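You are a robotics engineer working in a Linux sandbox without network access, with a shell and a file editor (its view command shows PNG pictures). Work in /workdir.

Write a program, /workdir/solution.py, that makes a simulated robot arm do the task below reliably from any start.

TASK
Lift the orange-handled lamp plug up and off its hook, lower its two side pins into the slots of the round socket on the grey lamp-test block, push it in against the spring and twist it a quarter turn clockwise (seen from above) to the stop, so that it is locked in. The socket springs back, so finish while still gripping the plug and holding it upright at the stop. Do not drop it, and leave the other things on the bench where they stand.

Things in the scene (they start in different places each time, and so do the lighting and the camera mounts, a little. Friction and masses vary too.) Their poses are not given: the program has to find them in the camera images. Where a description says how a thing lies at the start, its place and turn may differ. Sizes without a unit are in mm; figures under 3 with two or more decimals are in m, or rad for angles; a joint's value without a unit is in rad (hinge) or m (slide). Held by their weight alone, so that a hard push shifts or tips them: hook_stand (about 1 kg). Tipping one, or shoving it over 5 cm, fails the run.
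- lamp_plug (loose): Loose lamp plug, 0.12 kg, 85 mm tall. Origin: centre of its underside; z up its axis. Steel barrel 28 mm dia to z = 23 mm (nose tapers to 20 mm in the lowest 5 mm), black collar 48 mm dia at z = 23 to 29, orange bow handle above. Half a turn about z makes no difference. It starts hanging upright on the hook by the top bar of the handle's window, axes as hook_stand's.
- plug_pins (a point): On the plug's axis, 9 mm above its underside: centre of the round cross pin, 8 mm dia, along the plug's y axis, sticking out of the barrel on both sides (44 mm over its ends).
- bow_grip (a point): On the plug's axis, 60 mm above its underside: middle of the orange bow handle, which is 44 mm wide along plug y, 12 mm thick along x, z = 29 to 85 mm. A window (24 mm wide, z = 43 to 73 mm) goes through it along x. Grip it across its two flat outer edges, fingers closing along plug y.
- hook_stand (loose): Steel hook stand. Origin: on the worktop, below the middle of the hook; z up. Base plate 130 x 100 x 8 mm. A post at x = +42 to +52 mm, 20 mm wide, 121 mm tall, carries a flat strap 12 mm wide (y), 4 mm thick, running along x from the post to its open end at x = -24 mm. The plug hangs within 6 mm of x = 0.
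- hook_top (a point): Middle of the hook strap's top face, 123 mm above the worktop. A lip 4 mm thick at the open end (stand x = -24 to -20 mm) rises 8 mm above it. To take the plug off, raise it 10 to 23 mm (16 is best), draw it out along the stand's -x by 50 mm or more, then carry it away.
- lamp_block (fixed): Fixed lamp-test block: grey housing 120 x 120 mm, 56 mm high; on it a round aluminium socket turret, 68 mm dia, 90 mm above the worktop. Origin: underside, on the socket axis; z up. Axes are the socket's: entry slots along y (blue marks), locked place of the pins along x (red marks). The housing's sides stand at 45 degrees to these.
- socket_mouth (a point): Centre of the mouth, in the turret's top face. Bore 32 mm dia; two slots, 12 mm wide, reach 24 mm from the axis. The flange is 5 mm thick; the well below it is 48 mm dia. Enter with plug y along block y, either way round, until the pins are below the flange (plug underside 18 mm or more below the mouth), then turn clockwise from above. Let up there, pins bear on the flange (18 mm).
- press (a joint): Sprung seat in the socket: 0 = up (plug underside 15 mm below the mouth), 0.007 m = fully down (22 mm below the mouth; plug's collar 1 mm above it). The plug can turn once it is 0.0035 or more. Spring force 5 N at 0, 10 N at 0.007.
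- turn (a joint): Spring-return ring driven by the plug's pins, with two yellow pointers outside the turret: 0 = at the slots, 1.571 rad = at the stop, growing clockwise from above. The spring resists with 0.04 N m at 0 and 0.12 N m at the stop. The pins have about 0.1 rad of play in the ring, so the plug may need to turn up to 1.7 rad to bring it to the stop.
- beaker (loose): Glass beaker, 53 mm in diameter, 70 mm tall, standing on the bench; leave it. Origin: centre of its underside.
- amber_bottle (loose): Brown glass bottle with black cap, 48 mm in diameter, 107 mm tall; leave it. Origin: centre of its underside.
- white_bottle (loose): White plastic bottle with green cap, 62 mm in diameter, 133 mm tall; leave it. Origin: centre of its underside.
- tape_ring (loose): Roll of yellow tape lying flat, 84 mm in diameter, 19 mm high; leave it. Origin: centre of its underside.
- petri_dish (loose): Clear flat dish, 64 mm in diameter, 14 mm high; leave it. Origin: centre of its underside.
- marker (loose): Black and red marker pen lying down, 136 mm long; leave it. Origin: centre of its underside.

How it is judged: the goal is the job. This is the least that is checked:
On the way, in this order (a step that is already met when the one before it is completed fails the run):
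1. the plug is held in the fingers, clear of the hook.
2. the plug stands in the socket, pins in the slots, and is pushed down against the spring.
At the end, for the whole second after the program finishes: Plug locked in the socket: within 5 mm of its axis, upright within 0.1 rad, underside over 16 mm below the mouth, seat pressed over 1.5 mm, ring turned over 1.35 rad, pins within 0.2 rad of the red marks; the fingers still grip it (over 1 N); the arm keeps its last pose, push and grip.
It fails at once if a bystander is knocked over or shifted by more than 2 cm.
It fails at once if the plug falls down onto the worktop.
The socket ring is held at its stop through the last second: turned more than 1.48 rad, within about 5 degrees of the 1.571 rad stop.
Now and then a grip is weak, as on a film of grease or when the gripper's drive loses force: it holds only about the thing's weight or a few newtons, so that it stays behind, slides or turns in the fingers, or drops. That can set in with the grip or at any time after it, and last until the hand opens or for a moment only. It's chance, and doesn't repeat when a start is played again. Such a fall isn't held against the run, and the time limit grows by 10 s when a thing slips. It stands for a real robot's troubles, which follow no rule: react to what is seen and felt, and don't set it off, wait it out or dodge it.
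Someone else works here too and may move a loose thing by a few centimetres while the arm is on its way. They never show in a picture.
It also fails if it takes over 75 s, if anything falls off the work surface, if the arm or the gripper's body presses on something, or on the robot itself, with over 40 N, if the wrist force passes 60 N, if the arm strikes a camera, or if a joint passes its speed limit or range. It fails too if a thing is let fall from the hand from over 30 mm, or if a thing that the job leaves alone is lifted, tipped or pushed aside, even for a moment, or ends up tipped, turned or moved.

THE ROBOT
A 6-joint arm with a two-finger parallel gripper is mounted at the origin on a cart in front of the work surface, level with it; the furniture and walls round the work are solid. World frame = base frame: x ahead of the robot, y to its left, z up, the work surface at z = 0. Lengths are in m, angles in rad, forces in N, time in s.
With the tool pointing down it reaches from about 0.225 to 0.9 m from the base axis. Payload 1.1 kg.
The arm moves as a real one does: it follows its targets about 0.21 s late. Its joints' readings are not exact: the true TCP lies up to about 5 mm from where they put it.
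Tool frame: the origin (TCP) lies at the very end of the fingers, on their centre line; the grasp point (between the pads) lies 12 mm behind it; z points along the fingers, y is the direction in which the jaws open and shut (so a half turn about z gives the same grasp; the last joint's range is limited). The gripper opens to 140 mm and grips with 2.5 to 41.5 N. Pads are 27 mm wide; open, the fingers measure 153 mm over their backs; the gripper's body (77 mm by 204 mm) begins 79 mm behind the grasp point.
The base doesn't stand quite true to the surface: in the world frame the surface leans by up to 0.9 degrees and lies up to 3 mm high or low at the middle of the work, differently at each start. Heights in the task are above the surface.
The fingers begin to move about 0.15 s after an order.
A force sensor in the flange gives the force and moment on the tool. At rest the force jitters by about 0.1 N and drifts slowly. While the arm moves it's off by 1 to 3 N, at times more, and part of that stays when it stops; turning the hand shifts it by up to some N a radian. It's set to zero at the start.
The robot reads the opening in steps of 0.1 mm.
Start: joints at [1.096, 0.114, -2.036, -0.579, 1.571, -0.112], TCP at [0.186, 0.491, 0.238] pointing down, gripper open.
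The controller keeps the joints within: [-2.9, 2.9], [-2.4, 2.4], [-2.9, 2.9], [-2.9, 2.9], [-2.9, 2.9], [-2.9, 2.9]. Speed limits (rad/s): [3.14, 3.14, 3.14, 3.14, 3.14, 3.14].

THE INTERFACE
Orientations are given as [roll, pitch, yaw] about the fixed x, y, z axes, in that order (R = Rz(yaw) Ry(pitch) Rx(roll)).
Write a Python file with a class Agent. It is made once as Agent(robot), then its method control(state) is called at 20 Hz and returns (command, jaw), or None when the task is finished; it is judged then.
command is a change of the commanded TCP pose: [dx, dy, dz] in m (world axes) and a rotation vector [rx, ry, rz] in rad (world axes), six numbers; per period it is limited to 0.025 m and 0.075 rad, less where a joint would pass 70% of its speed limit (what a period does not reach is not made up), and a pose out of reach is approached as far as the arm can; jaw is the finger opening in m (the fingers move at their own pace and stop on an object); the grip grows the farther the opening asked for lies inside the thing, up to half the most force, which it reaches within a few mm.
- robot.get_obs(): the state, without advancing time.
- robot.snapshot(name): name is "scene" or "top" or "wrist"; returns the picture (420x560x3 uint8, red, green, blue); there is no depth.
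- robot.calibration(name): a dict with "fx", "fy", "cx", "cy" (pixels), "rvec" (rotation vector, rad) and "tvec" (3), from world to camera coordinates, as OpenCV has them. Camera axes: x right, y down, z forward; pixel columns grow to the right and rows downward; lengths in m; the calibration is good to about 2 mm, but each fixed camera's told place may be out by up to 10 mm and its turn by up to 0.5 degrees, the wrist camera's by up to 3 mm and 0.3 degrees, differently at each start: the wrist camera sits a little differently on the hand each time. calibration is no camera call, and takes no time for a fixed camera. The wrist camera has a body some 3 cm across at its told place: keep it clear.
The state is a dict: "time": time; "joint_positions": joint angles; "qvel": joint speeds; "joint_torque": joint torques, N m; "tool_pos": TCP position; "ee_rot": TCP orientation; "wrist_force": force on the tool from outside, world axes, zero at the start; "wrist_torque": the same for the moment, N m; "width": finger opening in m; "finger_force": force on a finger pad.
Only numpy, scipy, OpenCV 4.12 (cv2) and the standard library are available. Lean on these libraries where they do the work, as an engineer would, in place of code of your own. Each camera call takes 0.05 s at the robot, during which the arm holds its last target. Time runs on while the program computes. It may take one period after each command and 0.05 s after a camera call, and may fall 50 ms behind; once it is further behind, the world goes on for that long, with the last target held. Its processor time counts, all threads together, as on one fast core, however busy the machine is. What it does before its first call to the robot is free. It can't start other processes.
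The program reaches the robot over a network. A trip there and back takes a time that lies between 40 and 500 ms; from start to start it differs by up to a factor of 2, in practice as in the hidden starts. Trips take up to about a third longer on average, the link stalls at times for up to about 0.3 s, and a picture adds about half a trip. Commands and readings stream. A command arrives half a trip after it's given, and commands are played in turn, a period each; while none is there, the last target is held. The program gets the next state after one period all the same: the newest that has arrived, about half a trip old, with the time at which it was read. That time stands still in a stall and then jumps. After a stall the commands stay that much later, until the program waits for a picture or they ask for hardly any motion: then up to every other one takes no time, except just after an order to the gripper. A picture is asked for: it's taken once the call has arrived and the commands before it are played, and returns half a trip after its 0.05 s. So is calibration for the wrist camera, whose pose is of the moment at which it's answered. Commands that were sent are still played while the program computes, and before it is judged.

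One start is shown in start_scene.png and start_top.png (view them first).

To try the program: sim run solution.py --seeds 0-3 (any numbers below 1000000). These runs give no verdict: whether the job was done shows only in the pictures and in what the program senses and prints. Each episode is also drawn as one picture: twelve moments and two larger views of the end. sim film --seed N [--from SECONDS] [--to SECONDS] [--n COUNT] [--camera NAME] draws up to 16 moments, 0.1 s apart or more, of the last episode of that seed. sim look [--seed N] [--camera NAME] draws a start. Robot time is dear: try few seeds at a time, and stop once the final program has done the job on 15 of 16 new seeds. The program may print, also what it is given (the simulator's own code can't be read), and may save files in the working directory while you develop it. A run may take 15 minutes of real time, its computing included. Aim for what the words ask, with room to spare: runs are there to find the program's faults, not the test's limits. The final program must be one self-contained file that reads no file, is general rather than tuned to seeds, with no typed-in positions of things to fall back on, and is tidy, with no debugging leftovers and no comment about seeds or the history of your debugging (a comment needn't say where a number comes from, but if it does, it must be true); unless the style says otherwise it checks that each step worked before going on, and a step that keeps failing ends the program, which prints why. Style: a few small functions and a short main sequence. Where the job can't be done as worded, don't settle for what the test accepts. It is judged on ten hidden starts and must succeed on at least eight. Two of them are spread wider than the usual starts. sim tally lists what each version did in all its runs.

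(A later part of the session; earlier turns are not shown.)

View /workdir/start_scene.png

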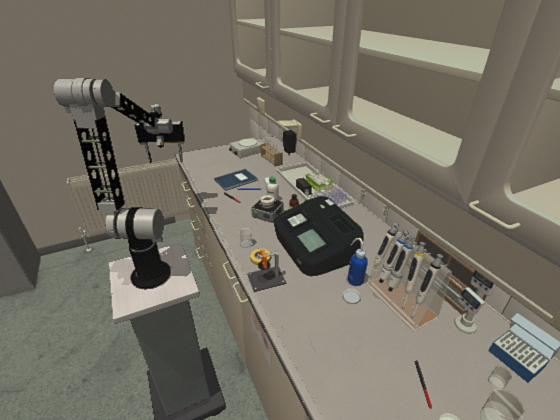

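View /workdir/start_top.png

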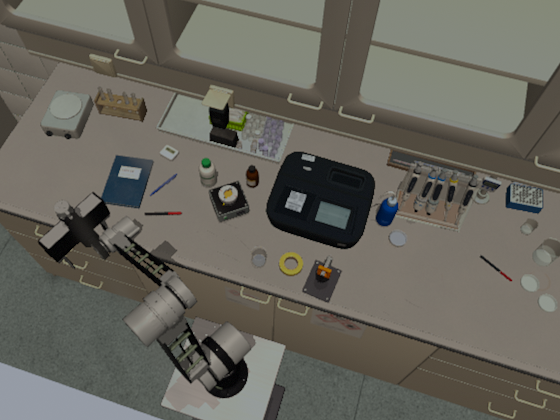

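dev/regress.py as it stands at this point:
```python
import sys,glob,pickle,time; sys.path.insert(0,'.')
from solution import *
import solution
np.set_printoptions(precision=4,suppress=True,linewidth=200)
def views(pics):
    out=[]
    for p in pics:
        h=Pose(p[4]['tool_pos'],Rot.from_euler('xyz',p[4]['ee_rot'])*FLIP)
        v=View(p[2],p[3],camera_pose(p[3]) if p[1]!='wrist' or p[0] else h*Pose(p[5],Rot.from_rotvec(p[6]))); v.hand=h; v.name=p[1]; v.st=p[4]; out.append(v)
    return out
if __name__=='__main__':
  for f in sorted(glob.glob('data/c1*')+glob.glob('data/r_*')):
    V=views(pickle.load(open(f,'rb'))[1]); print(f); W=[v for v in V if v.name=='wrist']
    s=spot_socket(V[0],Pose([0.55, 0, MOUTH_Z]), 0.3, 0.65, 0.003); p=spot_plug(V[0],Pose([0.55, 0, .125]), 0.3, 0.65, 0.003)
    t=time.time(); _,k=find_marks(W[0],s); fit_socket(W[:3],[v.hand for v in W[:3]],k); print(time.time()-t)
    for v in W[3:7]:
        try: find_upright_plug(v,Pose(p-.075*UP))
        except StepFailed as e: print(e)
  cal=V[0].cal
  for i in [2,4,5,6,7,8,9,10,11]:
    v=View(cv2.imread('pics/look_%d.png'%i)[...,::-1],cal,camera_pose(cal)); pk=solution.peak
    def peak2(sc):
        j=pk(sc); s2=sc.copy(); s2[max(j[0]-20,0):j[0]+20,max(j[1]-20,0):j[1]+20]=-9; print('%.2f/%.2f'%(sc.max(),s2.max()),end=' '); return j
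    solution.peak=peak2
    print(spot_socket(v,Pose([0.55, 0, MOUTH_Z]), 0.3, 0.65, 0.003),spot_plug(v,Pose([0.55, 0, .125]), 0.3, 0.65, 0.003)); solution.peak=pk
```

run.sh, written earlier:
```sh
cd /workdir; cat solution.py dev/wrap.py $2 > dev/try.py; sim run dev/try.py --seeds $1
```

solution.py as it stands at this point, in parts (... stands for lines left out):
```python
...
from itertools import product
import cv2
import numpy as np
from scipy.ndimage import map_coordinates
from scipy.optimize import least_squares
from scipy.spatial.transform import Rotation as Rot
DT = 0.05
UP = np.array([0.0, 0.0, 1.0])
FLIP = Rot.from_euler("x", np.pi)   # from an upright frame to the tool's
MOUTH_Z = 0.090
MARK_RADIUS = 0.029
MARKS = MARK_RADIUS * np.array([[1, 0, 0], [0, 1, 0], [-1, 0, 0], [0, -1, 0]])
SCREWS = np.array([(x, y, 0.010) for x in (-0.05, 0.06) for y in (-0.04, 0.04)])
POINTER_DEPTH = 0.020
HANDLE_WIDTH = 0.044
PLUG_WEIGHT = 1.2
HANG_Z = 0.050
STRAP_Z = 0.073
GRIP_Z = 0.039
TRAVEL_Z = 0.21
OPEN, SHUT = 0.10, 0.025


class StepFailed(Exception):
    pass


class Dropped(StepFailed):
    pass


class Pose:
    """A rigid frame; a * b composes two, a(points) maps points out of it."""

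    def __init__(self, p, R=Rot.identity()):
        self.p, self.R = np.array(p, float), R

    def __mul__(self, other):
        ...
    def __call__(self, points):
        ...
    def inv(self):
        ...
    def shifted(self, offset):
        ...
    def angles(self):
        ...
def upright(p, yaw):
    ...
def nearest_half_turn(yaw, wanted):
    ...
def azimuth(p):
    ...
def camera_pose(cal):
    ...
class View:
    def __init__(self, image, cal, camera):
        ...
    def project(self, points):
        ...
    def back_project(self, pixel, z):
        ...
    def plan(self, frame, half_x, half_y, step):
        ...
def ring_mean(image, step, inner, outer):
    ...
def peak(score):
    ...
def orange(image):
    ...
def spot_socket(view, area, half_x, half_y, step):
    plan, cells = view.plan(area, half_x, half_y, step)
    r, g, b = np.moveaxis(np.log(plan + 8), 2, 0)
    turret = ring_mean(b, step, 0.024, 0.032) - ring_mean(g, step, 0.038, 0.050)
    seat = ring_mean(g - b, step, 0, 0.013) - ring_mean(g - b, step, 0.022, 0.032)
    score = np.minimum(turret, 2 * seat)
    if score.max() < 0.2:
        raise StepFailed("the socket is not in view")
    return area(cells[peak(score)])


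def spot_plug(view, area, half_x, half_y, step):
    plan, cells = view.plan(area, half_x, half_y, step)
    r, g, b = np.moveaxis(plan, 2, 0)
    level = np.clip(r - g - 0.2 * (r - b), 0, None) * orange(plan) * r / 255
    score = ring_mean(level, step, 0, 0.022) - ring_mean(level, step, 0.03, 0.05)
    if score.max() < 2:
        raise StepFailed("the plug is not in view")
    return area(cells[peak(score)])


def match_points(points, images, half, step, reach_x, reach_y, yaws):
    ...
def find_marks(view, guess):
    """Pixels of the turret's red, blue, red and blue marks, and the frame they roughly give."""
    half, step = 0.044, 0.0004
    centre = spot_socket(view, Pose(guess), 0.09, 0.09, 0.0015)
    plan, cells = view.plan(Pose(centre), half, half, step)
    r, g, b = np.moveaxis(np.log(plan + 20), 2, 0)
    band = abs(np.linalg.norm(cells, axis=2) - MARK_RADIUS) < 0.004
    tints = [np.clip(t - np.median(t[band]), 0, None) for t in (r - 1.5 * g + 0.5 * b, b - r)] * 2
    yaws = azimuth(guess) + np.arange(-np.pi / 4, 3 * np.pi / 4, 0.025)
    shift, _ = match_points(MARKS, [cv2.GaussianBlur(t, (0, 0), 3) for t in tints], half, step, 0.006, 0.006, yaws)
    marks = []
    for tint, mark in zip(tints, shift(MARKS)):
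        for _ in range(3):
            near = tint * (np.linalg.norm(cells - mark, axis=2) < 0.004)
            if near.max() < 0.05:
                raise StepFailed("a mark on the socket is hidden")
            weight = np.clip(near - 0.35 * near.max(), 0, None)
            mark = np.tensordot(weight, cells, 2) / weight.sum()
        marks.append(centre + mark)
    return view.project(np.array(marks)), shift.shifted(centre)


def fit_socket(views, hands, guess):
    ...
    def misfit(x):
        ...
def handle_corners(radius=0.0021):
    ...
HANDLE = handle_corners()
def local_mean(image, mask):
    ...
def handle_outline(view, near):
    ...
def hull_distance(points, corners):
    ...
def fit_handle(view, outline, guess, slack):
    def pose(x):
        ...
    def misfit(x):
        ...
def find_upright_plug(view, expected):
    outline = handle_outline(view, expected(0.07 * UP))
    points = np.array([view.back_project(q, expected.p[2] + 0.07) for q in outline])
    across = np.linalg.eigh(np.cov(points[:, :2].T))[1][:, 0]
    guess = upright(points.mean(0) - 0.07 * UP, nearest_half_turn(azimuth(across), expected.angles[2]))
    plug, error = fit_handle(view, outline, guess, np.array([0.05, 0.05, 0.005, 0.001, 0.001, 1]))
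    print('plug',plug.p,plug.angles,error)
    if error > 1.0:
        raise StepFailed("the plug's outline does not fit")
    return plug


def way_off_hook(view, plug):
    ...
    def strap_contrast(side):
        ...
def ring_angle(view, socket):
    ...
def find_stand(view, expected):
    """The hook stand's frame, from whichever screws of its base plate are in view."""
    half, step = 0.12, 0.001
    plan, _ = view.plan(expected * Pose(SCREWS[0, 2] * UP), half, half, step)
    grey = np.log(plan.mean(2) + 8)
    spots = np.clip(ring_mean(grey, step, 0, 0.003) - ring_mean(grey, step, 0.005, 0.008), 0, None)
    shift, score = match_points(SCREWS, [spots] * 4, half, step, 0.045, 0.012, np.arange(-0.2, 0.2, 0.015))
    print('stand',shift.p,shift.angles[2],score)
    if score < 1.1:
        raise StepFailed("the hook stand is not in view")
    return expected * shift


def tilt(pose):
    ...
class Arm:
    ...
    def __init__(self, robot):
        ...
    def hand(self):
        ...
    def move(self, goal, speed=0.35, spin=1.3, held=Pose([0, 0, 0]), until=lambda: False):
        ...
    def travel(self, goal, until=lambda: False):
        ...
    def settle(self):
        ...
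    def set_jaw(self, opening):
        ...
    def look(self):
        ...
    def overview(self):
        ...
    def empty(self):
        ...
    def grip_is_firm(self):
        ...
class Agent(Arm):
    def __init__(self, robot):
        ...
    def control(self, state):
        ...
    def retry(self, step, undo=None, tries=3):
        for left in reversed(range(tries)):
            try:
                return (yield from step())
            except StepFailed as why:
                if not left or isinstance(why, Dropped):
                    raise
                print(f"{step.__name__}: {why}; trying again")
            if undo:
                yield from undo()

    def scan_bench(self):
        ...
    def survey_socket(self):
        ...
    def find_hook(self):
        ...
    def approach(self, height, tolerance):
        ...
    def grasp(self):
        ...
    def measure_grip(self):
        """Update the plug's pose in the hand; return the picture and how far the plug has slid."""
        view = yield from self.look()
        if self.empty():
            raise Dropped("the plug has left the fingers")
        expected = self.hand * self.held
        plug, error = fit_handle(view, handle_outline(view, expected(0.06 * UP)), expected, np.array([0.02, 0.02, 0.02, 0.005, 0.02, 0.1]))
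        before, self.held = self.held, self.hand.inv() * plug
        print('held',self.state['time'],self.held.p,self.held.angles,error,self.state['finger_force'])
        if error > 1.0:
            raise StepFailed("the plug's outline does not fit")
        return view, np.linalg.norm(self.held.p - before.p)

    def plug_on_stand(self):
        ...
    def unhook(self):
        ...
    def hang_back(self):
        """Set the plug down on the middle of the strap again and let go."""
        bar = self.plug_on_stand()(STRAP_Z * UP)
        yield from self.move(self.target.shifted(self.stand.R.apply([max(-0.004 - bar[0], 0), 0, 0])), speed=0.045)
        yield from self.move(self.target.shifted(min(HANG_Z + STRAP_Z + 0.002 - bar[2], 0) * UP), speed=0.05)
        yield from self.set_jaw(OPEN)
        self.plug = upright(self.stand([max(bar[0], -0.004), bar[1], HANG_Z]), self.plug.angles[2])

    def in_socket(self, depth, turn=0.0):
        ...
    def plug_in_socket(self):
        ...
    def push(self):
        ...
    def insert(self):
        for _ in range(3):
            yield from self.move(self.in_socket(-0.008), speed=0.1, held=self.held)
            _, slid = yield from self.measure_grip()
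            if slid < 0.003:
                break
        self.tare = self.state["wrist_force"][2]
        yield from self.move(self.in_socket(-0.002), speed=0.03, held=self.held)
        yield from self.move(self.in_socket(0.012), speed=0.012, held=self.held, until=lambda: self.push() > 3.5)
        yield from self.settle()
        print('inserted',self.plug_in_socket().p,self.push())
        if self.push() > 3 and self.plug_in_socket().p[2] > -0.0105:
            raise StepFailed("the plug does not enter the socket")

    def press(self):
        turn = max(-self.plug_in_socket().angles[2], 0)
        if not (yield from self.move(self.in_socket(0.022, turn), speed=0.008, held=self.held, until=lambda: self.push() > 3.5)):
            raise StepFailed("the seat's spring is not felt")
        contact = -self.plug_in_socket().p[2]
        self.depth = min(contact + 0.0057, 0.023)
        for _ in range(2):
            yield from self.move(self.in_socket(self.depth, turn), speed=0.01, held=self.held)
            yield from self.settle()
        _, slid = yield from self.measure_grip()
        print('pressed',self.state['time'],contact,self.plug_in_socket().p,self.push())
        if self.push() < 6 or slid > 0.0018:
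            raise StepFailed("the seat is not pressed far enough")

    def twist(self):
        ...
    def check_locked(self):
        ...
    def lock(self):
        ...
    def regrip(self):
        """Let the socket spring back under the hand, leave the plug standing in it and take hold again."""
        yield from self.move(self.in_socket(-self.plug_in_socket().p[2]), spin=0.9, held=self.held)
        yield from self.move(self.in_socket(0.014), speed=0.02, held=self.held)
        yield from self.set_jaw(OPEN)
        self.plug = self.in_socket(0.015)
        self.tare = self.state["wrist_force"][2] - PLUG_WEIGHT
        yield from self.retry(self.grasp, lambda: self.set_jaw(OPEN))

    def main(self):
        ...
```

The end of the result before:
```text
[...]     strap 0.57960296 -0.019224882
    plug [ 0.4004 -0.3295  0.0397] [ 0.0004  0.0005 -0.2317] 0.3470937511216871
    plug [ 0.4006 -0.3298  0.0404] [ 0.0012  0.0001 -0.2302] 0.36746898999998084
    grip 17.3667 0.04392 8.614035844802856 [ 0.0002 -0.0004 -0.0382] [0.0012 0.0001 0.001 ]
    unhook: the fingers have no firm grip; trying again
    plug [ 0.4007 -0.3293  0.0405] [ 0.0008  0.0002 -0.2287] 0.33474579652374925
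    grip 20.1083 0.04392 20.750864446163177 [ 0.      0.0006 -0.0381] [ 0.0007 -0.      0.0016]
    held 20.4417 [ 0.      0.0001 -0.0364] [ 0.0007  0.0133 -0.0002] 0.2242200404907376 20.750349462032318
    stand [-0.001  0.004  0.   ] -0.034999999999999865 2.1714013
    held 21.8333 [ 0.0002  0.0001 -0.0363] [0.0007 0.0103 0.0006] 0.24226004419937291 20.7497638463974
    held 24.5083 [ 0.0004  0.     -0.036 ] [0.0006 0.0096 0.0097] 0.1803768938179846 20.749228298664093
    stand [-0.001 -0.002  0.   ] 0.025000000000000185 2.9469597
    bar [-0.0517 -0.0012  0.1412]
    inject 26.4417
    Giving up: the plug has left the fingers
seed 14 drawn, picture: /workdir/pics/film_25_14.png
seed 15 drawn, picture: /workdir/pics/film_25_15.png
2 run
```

```bash
cd /workdir; python3 - <<'E'
import cv2,numpy as np
a=[cv2.imread('pics/film_25_%d.png'%i)[675:] for i in (14,15)]
cv2.imwrite('pics/m.png',np.vstack(a))
E
```

View /workdir/pics/m.png

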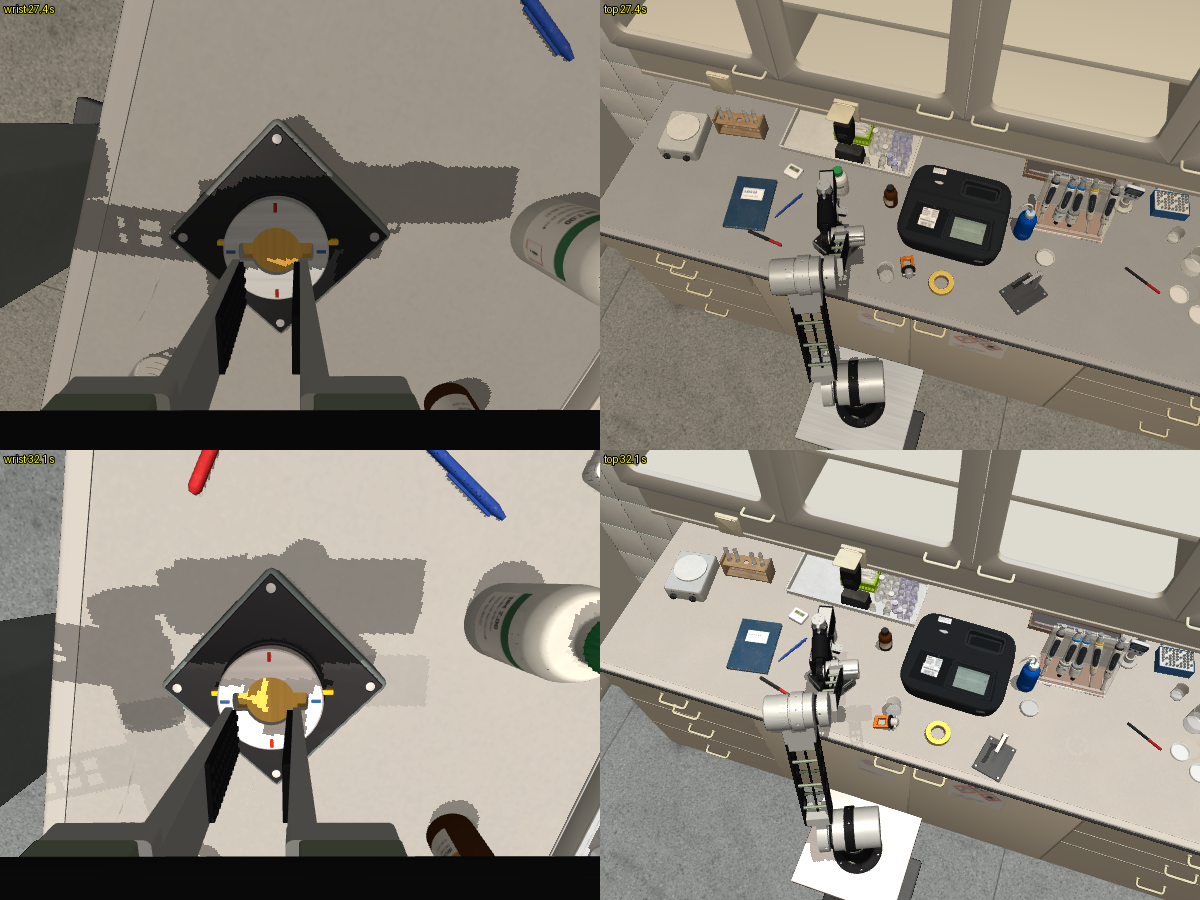

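```bash
cd /workdir; python3 - <<'E'
s=open('solution.py').read()
def rep(a,b,new):
    global s
    i=s.index(a); j=s.index(b,i); s=s[:i]+new+s[j:]
s=s.replace('''class Dropped(StepFailed):
    pass


''','').replace(" or isinstance(why, Dropped)","").replace("raise Dropped(","raise StepFailed(")
s=s.replace('''    if error > 1.0:
        raise StepFailed("the plug's outline does not fit")
    return plug
''','''    if error > 1.0 or abs(plug.p[2] - expected.p[2]) > 0.025:
        raise StepFailed("no upright plug is seen where it should be")
    return plug
''')
s=s.replace('''        bar = self.plug_on_stand()(STRAP_Z * UP)
''','''        if self.empty():
            yield from self.set_jaw(OPEN)
        bar = self.plug_on_stand()(STRAP_Z * UP)
''')
s=s.replace('''        for _ in range(3):
            yield from self.move(self.in_socket(-0.008), speed=0.1, held=self.held)
''','''        for _ in range(3):
            yield from self.move(self.in_socket(-0.008), speed=0.1, held=self.held)
            yield from self.settle()
            if self.empty():
                return (yield from self.regrip())
''')
s=s.replace('''    def press(self):
''','''    def press(self):
        if not self.grip_is_firm():
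            raise StepFailed("the grip is weak")
''')
rep("        yield from self.move(self.in_socket(-self.plug_in","        self.tare = self.state[\"wrist_force\"][2] - PLUG",'''        if not self.empty():
            yield from self.move(self.in_socket(-self.plug_in_socket().p[2]), spin=0.9, held=self.held)
            yield from self.move(self.in_socket(0.014), speed=0.02, held=self.held)
            yield from self.settle()
        yield from self.set_jaw(OPEN)
        self.plug = find_upright_plug((yield from self.look()), self.in_socket(0.015))
''')
open('solution.py','w').write(s)
E
cat > dev/inj.py <<'E'
_B=Agent
class Agent(_B):
    def control(s,st):
        c=super().control(st)
        if c is None or not hasattr(s,'held'): return c
        if not hasattr(s,'_t') and s.jaw==SHUT:
            q=s.plug_in_socket(); near=np.linalg.norm(q.p[:2])<.01
            if {'draw':s.plug_on_stand().p[0]<-.007 and not near and s.plug_on_stand().p[2]>.06,'hover':near and q.p[2]<.012,'press':near and q.p[2]<-.0155,'twist':near and q.angles[2]<-.8}[MODE]:
                s._t=st['time']; s._on=True; print('inject',MODE,s._t)
        if getattr(s,'_on',False):
            if s.jaw==OPEN or (MODE in('draw','hover') and st['time']>s._t+.5): s._on=False
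            else: c=(c[0],.0446 if MODE in('draw','hover') else .0438)
        return c
E
i=16; for m in draw hover press twist; do (echo "MODE='$m'"; cat dev/inj.py) > dev/inj_$m.py; bash dev/run.sh $i dev/inj_$m.py | grep -v -E "^    (strap|socket) |drawn|printed"; i=$((i+1)); done
```

```text
seed 16: ran (54.47 s, 0.07 s of it while the program computed)
  peaks (forces smoothed over 0.04 s; joint_speed as a share of its limit): {'wrist_N': 7.81, 'joint_speed': 0.4}
    id 26404_795
    plug [ 0.4688 -0.3376  0.0532] [ 0.0001  0.     -0.2385] 0.3313776783178254
    plug [ 0.4683 -0.338   0.0527] [-0.0002  0.0004 -0.2377] 0.26133775322414815
    plug [ 0.4681 -0.3379  0.0526] [-0.0007  0.0004 -0.2353] 0.3175302599254513
    grip 16.2167 0.04392 20.743213891983032 [-0.0003 -0.     -0.039 ] [-0.0004  0.0002  0.0021]
    held 16.5083 [ 0.      0.0002 -0.0374] [-0.0032  0.0088  0.0029] 0.20845605806797218 20.74327826499939
    stand [-0.002  0.003  0.   ] -0.034999999999999865 2.2267704
    held 17.8 [-0.0001  0.0002 -0.0397] [-0.0029  0.0132  0.0049] 0.18515583409226613 20.74987381696701
    inject draw 18.6833
    held 19.9 [ 0.0133  0.0001 -0.0454] [-0.0043  0.048  -0.0637] 0.23205081075929573 20.67293719983354
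    stand [ 0.    -0.002  0.   ] 0.025000000000000185 2.328189
    bar [-0.0218  0.0004  0.1327]
    unhook: the plug is not clear of the hook; trying again
    plug [ 0.4628 -0.3356  0.0541] [-0.0008 -0.0022 -0.3016] 0.5897602518722227
    plug [ 0.4623 -0.3353  0.0535] [-0.0009 -0.0011 -0.3004] 0.4366290156063771
    grip 24.825 0.04392 20.74770301580429 [-0.0007 -0.0001 -0.0395] [-0.0012 -0.001   0.0009]
    held 25.125 [-0.0008  0.0001 -0.0388] [-0.0033  0.0067  0.0023] 0.18766220451921406 20.747783482074738
    stand [ 0.004 -0.001  0.   ] 0.010000000000000175 2.3517313
    held 26.45 [-0.0009  0.0001 -0.0389] [-0.0036  0.0076  0.005 ] 0.2276962332759305 20.748625695705414
    held 29.075 [-0.0006  0.     -0.0388] [-0.0044  0.0052  0.0056] 0.23368575809301315 20.74853092432022
    stand [0.    0.001 0.   ] -0.004999999999999838 3.1111772
    bar [-0.0586  0.0001  0.1396]
    held 33.825 [-0.0006  0.     -0.039 ] [-0.0046  0.004  -0.0026] 0.19276157001636599 20.748099088668823
    inserted [-0.      0.0001 -0.0121] 0.40644320041743454
    held 39.45 [-0.0007  0.0001 -0.0328] [-0.0041  0.0119  0.0009] 0.23799575910475648 20.74819028377533
    pressed 39.45 0.016637126888897777 [-0.0001 -0.     -0.0164] 4.992810165903747
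    lock: the seat is not pressed far enough; trying again
    plug [0.4352 0.1484 0.0746] [ 0.0005 -0.0002  1.7062] 0.31701128233961295
    plug [0.435  0.1485 0.0744] [ 0.0007 -0.0002  1.7103] 0.3284492675825783
    grip 43.225 0.04392 20.743348002433777 [ 0.0001  0.0002 -0.0391] [ 0.0008 -0.0004  0.004 ]
    held 43.55 [ 0.0005  0.0002 -0.0375] [-0.0014  0.0053  0.0003] 0.20757124490154036 20.742441415786743
    held 45.9167 [ 0.0005  0.0002 -0.0375] [-0.0023  0.0051  0.0015] 0.24800773410763943 20.751339197158813
    pressed 45.9167 0.016192655375953845 [ 0.0003 -0.0005 -0.0218] 9.088787037323826
    stop True 1.7255406443777446 -0.014171474882723313
    held 52.2917 [ 0.0004  0.0001 -0.0374] [-0.0027  0.0072  0.0008] 0.21910004427867746 20.736564695835114
    locked 52.2917 [-0.0008  0.0001 -0.0219] [-0.0012  0.001  -1.7285] 1.5880156116270818 8.517653613595144 [-0.5052  0.2529  0.1158]
    The plug is locked in and held at the stop.
1 run
seed 17: ran (44.3 s, 0.06 s of it while the program computed)
  peaks (forces smoothed over 0.04 s; joint_speed as a share of its limit): {'wrist_N': 8.11, 'joint_speed': 0.4}
    id 26486_721
    plug [ 0.4243 -0.4813  0.0451] [-0.     -0.0001 -0.5951] 0.4031953591237415
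    plug [ 0.4243 -0.4813  0.0432] [ 0.0003  0.0004 -0.5916] 0.2772457954193001
    plug [ 0.424  -0.4809  0.0424] [ 0.0009 -0.     -0.5949] 0.3299574426518893
    grip 17.5917 0.04392 20.675818920135498 [-0.0004  0.0001 -0.0398] [ 0.001  -0.     -0.0033]
    held 17.8917 [-0.0001  0.0003 -0.0383] [ 0.0019  0.0062 -0.0007] 0.22102594765678912 20.676162019371986
    stand [0.002 0.004 0.   ] -0.034999999999999865 2.7573373
    held 19.2917 [-0.0002  0.0004 -0.0383] [ 0.0025  0.0068 -0.0009] 0.220258828397755 20.674553364515305
    held 21.9917 [-0.0001  0.0002 -0.0383] [ 0.0008  0.0045 -0.0071] 0.28569575881453263 20.674373880028725
    stand [-0.001 -0.002  0.   ] 0.025000000000000185 3.186706
    bar [-0.0552 -0.0006  0.1405]
    inject hover 26.6917
    held 27.2833 [ 0.0003  0.0001 -0.0547] [-0.0015  0.0065 -0.0027] 0.32580363942200696 0.0
    held 28.5417 [ 0.0006 -0.0007 -0.0612] [-0.0113  0.0019  0.0124] 0.2885790482045317 20.69978266954422
    held 29.8917 [ 0.0007 -0.001  -0.0612] [-0.0146  0.0012  0.0144] 0.2904616321669164 20.699435770511627
    inserted [-0.     -0.     -0.0119] 0.3915382492228059
    held 35.3917 [ 0.001  -0.0013 -0.0612] [-0.0197 -0.0065  0.0083] 0.3069912478891298 20.71122944355011
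    pressed 35.3917 0.01469702766669638 [ 0.0006 -0.0015 -0.0198] 8.389193489163715
    stop True 1.7280082552306588 0.21818634766070874
    held 41.975 [ 0.0013 -0.0011 -0.061 ] [-0.0166 -0.0094 -0.0009] 0.32457500389135996 20.70324718952179
    locked 41.975 [ 0.0001 -0.0004 -0.0203] [ 0.0068 -0.0033 -1.7406] 1.5759814655109423 8.634638078608674 [-0.0225 -0.397   0.3483]
    The plug is locked in and held at the stop.
1 run
seed 18: ran (50.14 s, 0.06 s of it while the program computed)
  peaks (forces smoothed over 0.04 s; joint_speed as a share of its limit): {'wrist_N': 7.42, 'joint_speed': 0.4}
    id 26543_153
    plug [ 0.4204 -0.3477  0.0504] [-0.     -0.     -0.6563] 0.40332538305581483
    plug [ 0.4208 -0.348   0.0498] [ 0.0003 -0.0007 -0.658 ] 0.36985299057089643
    plug [ 0.4204 -0.3478  0.0483] [ 0.0009 -0.0017 -0.6541] 0.5156252016785015
    grip 16.7083 0.04392 20.705844461917877 [-0.0005 -0.0001 -0.0404] [ 0.0009 -0.0018  0.0039]
    held 17.0167 [ 0.0004  0.0001 -0.0393] [ 0.0014 -0.0065 -0.0001] 0.20008364659381056 20.705799758434296
    stand [-0.005  0.003  0.   ] -0.01999999999999985 2.375334
    held 18.4417 [ 0.0005 -0.0001 -0.0391] [-0.0015 -0.0042 -0.008 ] 0.20257683451469777 20.750015079975128
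    held 21.1667 [ 0.0006 -0.0002 -0.0392] [-0.0037 -0.0065 -0.0077] 0.2140067200414147 20.749889016151428
    stand [ 0.    -0.002  0.   ] 0.025000000000000185 2.9078817
    bar [-0.0493  0.0005  0.1402]
    held 26.5917 [ 0.0004 -0.0001 -0.0391] [-0.0018  0.0002  0.0026] 0.22732162728323718 20.749711990356445
    inserted [-0.      0.0001 -0.012 ] -0.2722846352919841
    inject press 30.4917
    held 31.85 [ 0.0005 -0.0002 -0.0354] [-0.0029  0.0019 -0.0007] 0.26494900557583545 6.787179484963417
    pressed 31.85 0.014107692917515062 [ 0.      0.0001 -0.0166] 6.521073059967877
    lock: the seat is not pressed far enough; trying again
    plug [0.4426 0.2679 0.0755] [-0.0009 -0.0007  1.7377] 0.4329119825448579
    plug [0.4422 0.2677 0.075 ] [-0.0009 -0.0007  1.7349] 0.4497380946927701
    grip 35.8083 0.04392 8.900065273046494 [-0.0002  0.0005 -0.0396] [-0.0005 -0.0007 -0.0027]
    grasp: the fingers have no firm grip; trying again
    plug [0.4423 0.2677 0.0751] [-0.001  -0.0007  1.7327] 0.4496151868778389
    grip 38.5333 0.04392 20.71400374174118 [ 0.     -0.0001 -0.0389] [-0.0009 -0.0007 -0.0024]
    held 38.8667 [ 0.0005 -0.0003 -0.0375] [-0.006   0.004  -0.0004] 0.26704233341275363 20.714693069458008
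    held 41.3667 [ 0.0005 -0.0005 -0.0374] [-0.0079  0.0053 -0.0007] 0.27540710689150366 20.71090668439865
    pressed 41.3667 0.014074174330308942 [ 0.0002 -0.0003 -0.0197] 7.714041726007685
    stop True 1.7225080842502773 0.01664288021113744
    held 47.8833 [ 0.0006 -0.0005 -0.0373] [-0.0076  0.0055 -0.0008] 0.2540959856276104 20.725426375865936
    locked 47.8833 [-0.0005 -0.0009 -0.0194] [ 0.001  -0.001  -1.7253] 1.5724485786837654 7.525869097179098 [-0.331   0.1768  0.1265]
    The plug is locked in and held at the stop.
1 run
seed 19: ran (54.55 s, 0.06 s of it while the program computed)
  peaks (forces smoothed over 0.04 s; joint_speed as a share of its limit): {'wrist_N': 8.29, 'joint_speed': 0.4}
    id 26610_21
    plug [ 0.501  -0.369   0.0448] [ 0.     0.    -0.267] 0.4126142322991016
    plug [ 0.5007 -0.3688  0.0423] [ 0.0002 -0.0005 -0.2543] 0.2826123341677194
    plug [ 0.5005 -0.3688  0.0427] [ 0.0008 -0.0016 -0.2495] 0.4434632566056756
    grip 17.325 0.04392 20.691889375448227 [-0.0002 -0.0002 -0.0385] [ 0.0008 -0.0017  0.0048]
    held 17.65 [ 0.0005  0.0001 -0.0376] [ 0.0037 -0.0064 -0.0014] 0.24113214662663887 20.69202672690153
    stand [-0.004  0.003  0.   ] -0.04999999999999988 2.2898145
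    held 19.0667 [ 0.0005  0.0002 -0.0377] [ 0.0043 -0.0052 -0.0014] 0.23206460245675964 20.69100234657526
    held 21.8 [ 0.0006  0.0001 -0.0377] [ 0.004  -0.0063 -0.0004] 0.20142404277238443 20.690699201077223
    stand [ 0.    -0.002  0.   ] 0.0400000000000002 3.014082
    bar [-0.0505  0.0012  0.1398]
    held 26.775 [ 0.0007  0.0002 -0.0377] [ 0.005  -0.0074 -0.0005] 0.21860929070474228 20.69021947681904
    inserted [ 0.      0.0001 -0.012 ] -0.3804570551748869
    held 32.5583 [ 0.0008  0.0001 -0.0376] [ 0.0044 -0.009  -0.0016] 0.24602529690975575 20.6850528717041
    pressed 32.5583 0.01587063360005675 [ 0.0003 -0.0011 -0.0209] 7.9851416181324915
    inject twist 34.4
    lock: the grip gave way; trying again
    plug [0.5211 0.201  0.0729] [-0.0007 -0.0022  1.6506] 0.5233090799307869
    plug [0.5209 0.2009 0.0729] [-0.0005 -0.002   1.6449] 0.5360974814240379
    grip 42.6417 0.04392 20.73553204536438 [-0.0001  0.0012 -0.0396] [ 0.0027 -0.0012 -0.0051]
    held 42.9667 [ 0.0008 -0.0001 -0.039 ] [ 0.0011 -0.0066  0.0038] 0.21517483715394525 20.735556185245514
    held 45.5417 [ 0.0009 -0.0001 -0.0391] [ 0.0006 -0.0089  0.0021] 0.21999537972581518 20.73020964860916
    pressed 45.5417 0.015548130774848297 [-0.     -0.0013 -0.0206] 8.993728958942693
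    stop True 1.713508796121677 0.1171936781263269
    held 52.2333 [ 0.0009 -0.0001 -0.0391] [ 0.0008 -0.0108 -0.0041] 0.2618274435293825 20.730029940605164
    locked 52.2333 [ 0.0004 -0.     -0.0216] [ 0.0029 -0.003  -1.7214] 1.5711097572814121 8.208390117889856 [-0.285  -0.1451  0.2149]
    The plug is locked in and held at the stop.
1 run
```

```bash
cd /workdir; cat > dev/chk.py <<'E'
import sys; sys.path.insert(0,'dev')
from regress import *
import io,contextlib
o=[]
for f in sorted(glob.glob('data/r_2*_*')):
    V=views(pickle.load(open(f,'rb'))[1]); W=[v for v in V if v.name=='wrist']
    p=spot_plug(V[0],Pose([0.55, 0, .125]), 0.3, 0.65, 0.003); s=spot_socket(V[0],Pose([0.55, 0, .09]), 0.3, 0.65, 0.003)
    k=pickle.load(open(f,'rb'))[2][0]
    with contextlib.redirect_stdout(io.StringIO()): a=find_upright_plug(W[3],Pose(p-.075*UP))
    print(f,'plug',(a.p-p)[:2]*1000,'socket',(k-s)[:2]*1000)
    T=[v for v in V if v.name=='top']
    if len(T)>1: o.append(cv2.resize(np.dstack([T[0].image.mean(2),T[-1].image.mean(2),T[-1].image.mean(2)])[130:330,150:450]*1.5,None,fx=2,fy=2))
cv2.imwrite('pics/m.png',np.clip(np.vstack([np.hstack(o[i:i+3]) for i in range(0,6,3)])[...,::-1],0,255).astype(np.uint8))
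d=pickle.load(open(sorted(glob.glob('data/probe*'))[0],'rb'))
cv2.imwrite('pics/m2.png',np.hstack([cv2.resize(d['scene'][0][170:330,260:460],None,fx=5,fy=5,interpolation=cv2.INTER_CUBIC),cv2.resize(d['top'][0][120:280,280:480],None,fx=5,fy=5,interpolation=cv2.INTER_CUBIC)])[...,::-1])
E
python3 dev/chk.py
```

View /workdir/pics/m.png

View /workdir/pics/m2.png

```text
data/r_25924_113.pkl plug [10.5003  2.6873] socket [2.8752 3.274 ]
data/r_25924_719.pkl plug [16.0898 -1.0568] socket [10.909   3.0341]
data/r_25924_865.pkl plug [3.9347 9.2537] socket [ 4.1288 10.3941]
data/r_25924_872.pkl plug [-5.9142 -5.0265] socket [-12.5379  -5.4781]
data/r_25993_129.pkl plug [-11.466   -0.6225] socket [-11.6015  -1.6196]
data/r_25993_230.pkl plug [-1.8846 -4.2438] socket [-5.4628 -5.8239]
data/r_25993_55.pkl plug [-0.758   1.4189] socket [ 2.1493 -0.9346]
data/r_25993_719.pkl plug [3.8364 5.3431] socket [-1.1151  4.1001]
data/r_26040_950.pkl plug [ 4.7476 -5.4082] socket [-0.9508 -7.3979]
data/r_26042_307.pkl plug [17.0957 -1.3133] socket [23.4898  2.6186]
data/r_26043_315.pkl plug [-2.1654 -6.8048] socket [-2.8937 -7.6211]
data/r_26061_162.pkl plug [-12.2729  -5.7274] socket [-15.0513  -9.1161]
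data/r_26283_180.pkl plug [ 7.0817 -9.6781] socket [  2.6271 -10.3004]
data/r_26283_752.pkl plug [ -0.5223 -14.6119] socket [  7.0889 -14.2149]
data/r_26404_795.pkl plug [2.7573 9.3804] socket [ 5.9202 10.3855]
data/r_26486_721.pkl plug [15.2762 -8.3198] socket [11.7138 -6.6144]
data/r_26543_153.pkl plug [  2.3614 -12.6718] socket [ 1.3135 -8.2451]
data/r_26610_21.pkl plug [ -3.9956 -19.0148] socket [ -3.7943 -15.2767]
```

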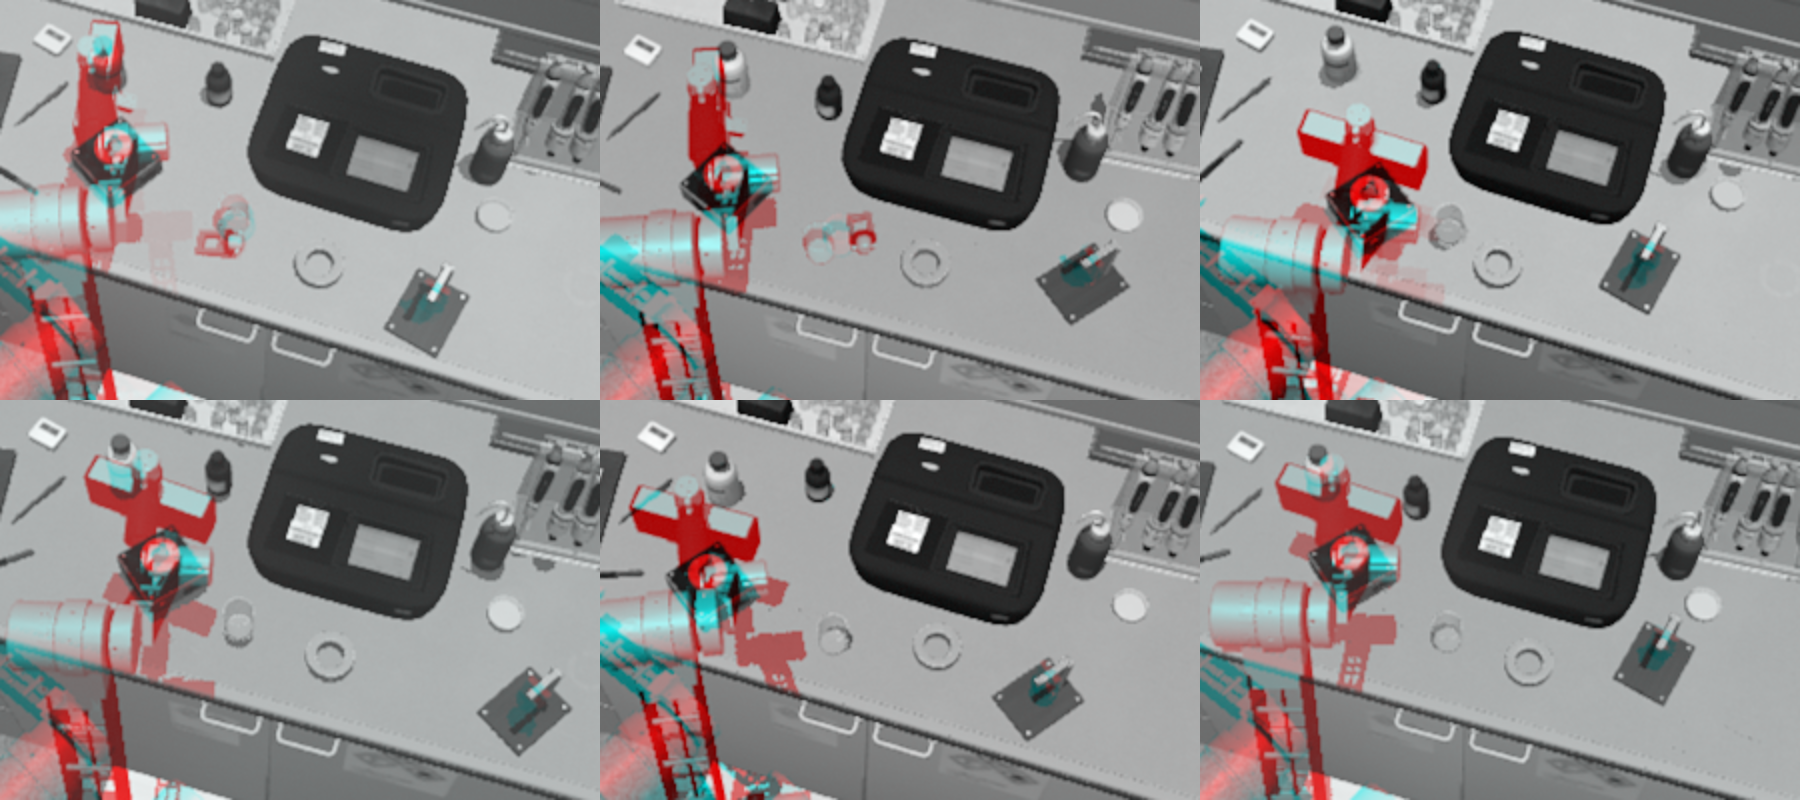

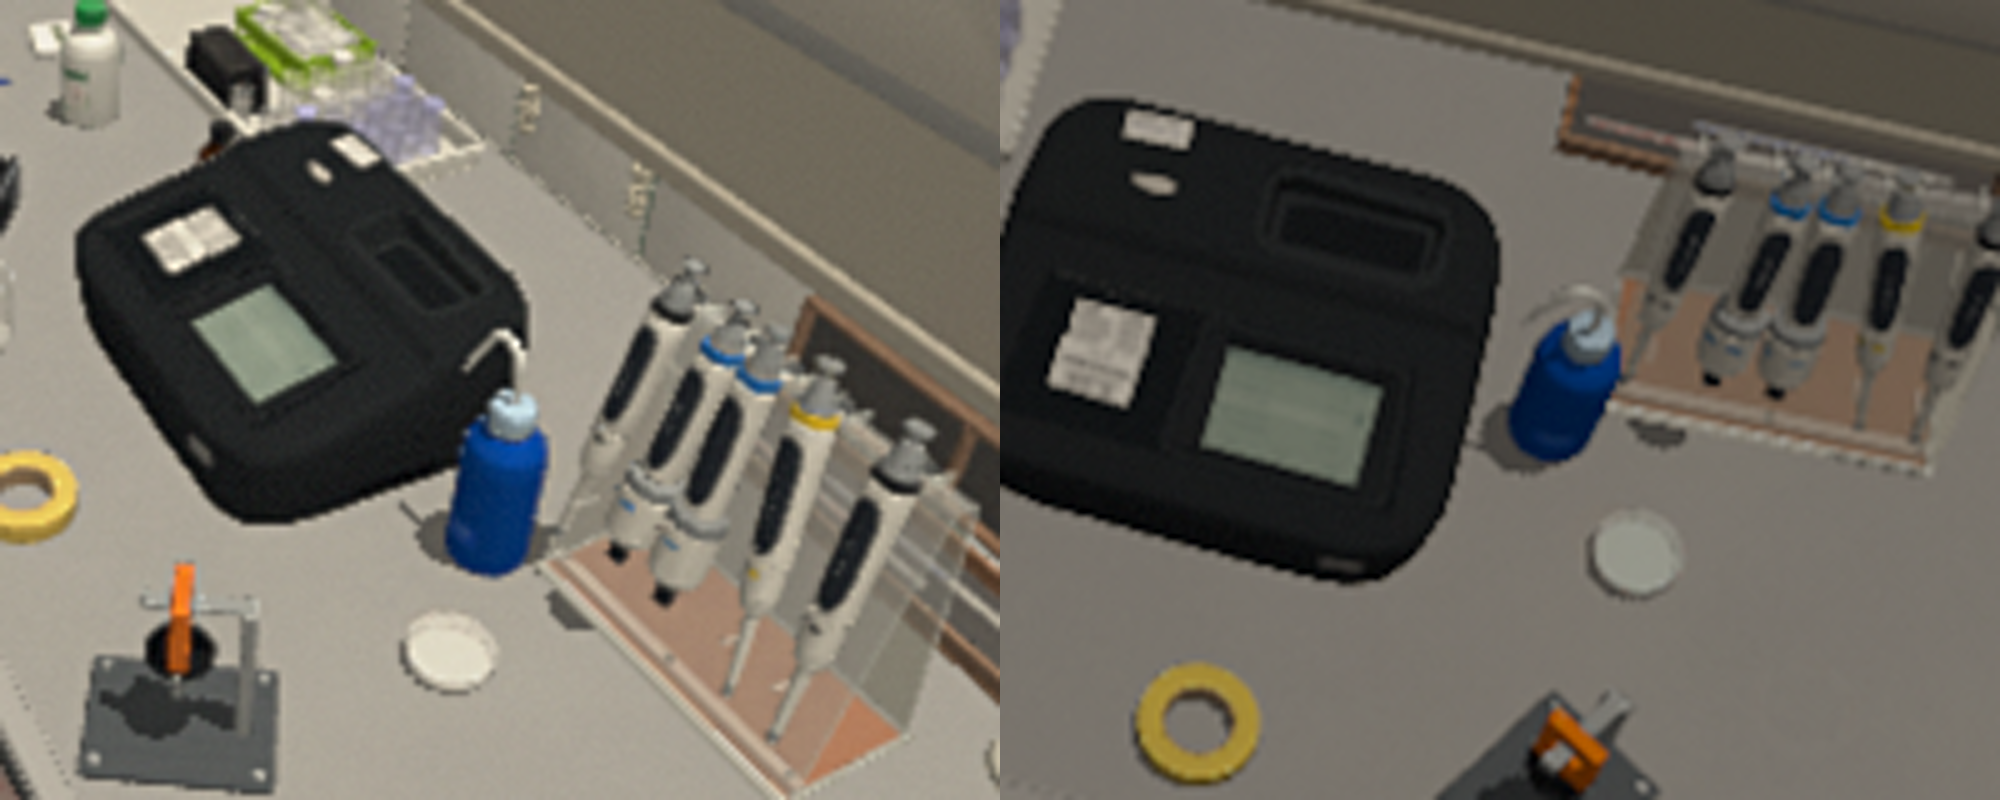

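```bash
cd /workdir; python3 - <<'E'
s=open('solution.py').read()
s=s.replace("ring_mean(grey, step, 0.005, 0.008), 0, None)","ring_mean(grey, step, 0.005, 0.008) - 0.2, 0, None)").replace("if score < 1.1:","if score < 0.7:")
open('solution.py','w').write(s)
E
cat > dev/chk2.py <<'E'
import sys; sys.path.insert(0,'dev')
from regress import *
import io,contextlib
d=pickle.load(open(sorted(glob.glob('data/probe*'))[0],'rb')); S,T=[View(*d[c],camera_pose(d[c][1])) for c in('scene','top')]
for n,a,b in(('cap',(513,400),(590,322)),('spout',(505,335),(580,290)),('tip',(466,368),(525,322)),('pip1',(695,265),(722,150)),('pip5',(917,428),(1010,180)),('spectro',(335,358),(380,385)),('rack',(540,565),(610,410))):
    X=cv2.triangulatePoints(S.P,T.P,np.array([260+a[0]/5,170+a[1]/5]),np.array([280+b[0]/5,120+b[1]/5])); print(n,(X[:3]/X[3]).ravel())
o=[]
for f in sorted(glob.glob('data/r_26*_*')):
    V=views(pickle.load(open(f,'rb'))[1]); W=[v for v in V if v.name=='wrist']
    p=spot_plug(V[0],Pose([0.55, 0, .125]), 0.3, 0.65, 0.003)
    with contextlib.redirect_stdout(io.StringIO()): a=find_upright_plug(W[3],Pose(p-.075*UP)); b=find_upright_plug(W[5],a)
    print(f); e=upright(b.p-.05*UP,b.angles[2])
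    for i in (3,5,6,8): 
        try: find_stand(W[i],e)
        except StepFailed as x: print(x)
    o.append(W[6].plan(e*Pose(.01*UP),.1,.07,.0005)[0])
cv2.imwrite('pics/m.png',np.vstack([np.hstack(o[i:i+4]) for i in range(0,8,4)])[...,::-1].astype(np.uint8))
E
python3 dev/chk2.py
```

View /workdir/pics/m.png

```text
cap [ 0.7167 -0.3571  0.129 ]
spout [ 0.711  -0.3423  0.1789]
tip [ 0.7047 -0.314   0.1301]
pip1 [ 0.8003 -0.4086  0.2512]
pip5 [ 0.8213 -0.5915  0.2522]
spectro [ 0.6476 -0.2282  0.0967]
rack [ 0.7307 -0.3966 -0.0113]
data/r_26040_950.pkl
stand [0.    0.003 0.   ] -0.004999999999999838 2.225053
stand [0.    0.002 0.   ] -0.01999999999999985 1.8308985
stand [0.001 0.005 0.   ] -0.04999999999999988 2.1131206
stand [0.    0.003 0.   ] -0.004999999999999838 2.1653695
data/r_26042_307.pkl
stand [ 0.003 -0.001  0.   ] -0.004999999999999838 2.4904735
stand [ 0.003 -0.001  0.   ] -0.004999999999999838 1.9595912
stand [0.003 0.002 0.   ] -0.04999999999999988 2.0503201
stand [-0.035 -0.001  0.   ] -0.004999999999999838 1.810107
data/r_26043_315.pkl
stand [0.001 0.001 0.   ] -0.004999999999999838 2.5666983
stand [0.001 0.    0.   ] -0.004999999999999838 1.9396615
stand [0.002 0.003 0.   ] -0.04999999999999988 2.0548766
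stand [0.001 0.001 0.   ] -0.004999999999999838 2.7294195
data/r_26061_162.pkl
stand [-0.004  0.     0.   ] -0.004999999999999838 2.2610464
stand [-0.004  0.     0.   ] -0.004999999999999838 1.7957011
stand [-0.004  0.001  0.   ] -0.01999999999999985 1.5147257
stand [-0.004  0.001  0.   ] -0.004999999999999838 2.4198
data/r_26283_180.pkl
stand [-0.002  0.003  0.   ] -0.004999999999999838 2.300806
stand [-0.002  0.002  0.   ] -0.004999999999999838 1.8482351
stand [-0.002  0.002  0.   ] -0.004999999999999838 1.8400813
stand [-0.002  0.004  0.   ] -0.034999999999999865 1.2360123
data/r_26283_752.pkl
stand [0.003 0.    0.   ] -0.004999999999999838 2.1131725
stand [ 0.004 -0.001  0.   ] -0.004999999999999838 1.7253218
stand [0.004 0.002 0.   ] -0.034999999999999865 1.4696393
stand [0.004 0.    0.   ] -0.004999999999999838 2.3274496
data/r_26404_795.pkl
stand [-0.002  0.001  0.   ] -0.004999999999999838 2.4170117
stand [-0.003  0.     0.   ] -0.004999999999999838 1.7998456
stand [-0.002  0.003  0.   ] -0.034999999999999865 1.349417
stand [-0.002  0.001  0.   ] -0.004999999999999838 1.8989449
data/r_26486_721.pkl
stand [0.002 0.002 0.   ] -0.004999999999999838 2.547823
stand [0.002 0.002 0.   ] -0.004999999999999838 1.9284328
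stand [0.002 0.004 0.   ] -0.034999999999999865 2.0609128
stand [0.001 0.002 0.   ] -0.004999999999999838 2.640204
data/r_26543_153.pkl
stand [-0.006  0.002  0.   ] -0.004999999999999838 2.4728274
stand [-0.005  0.001  0.   ] -0.004999999999999838 1.8011057
stand [-0.005  0.002  0.   ] -0.01999999999999985 1.6591573
stand [-0.005  0.001  0.   ] -0.004999999999999838 2.2705584
data/r_26610_21.pkl
stand [-0.004  0.001  0.   ] -0.01999999999999985 2.3259392
stand [-0.004  0.001  0.   ] -0.01999999999999985 1.8133333
stand [-0.004  0.003  0.   ] -0.04999999999999988 1.6519564
stand [-0.004  0.001  0.   ] -0.01999999999999985 2.4169517
```

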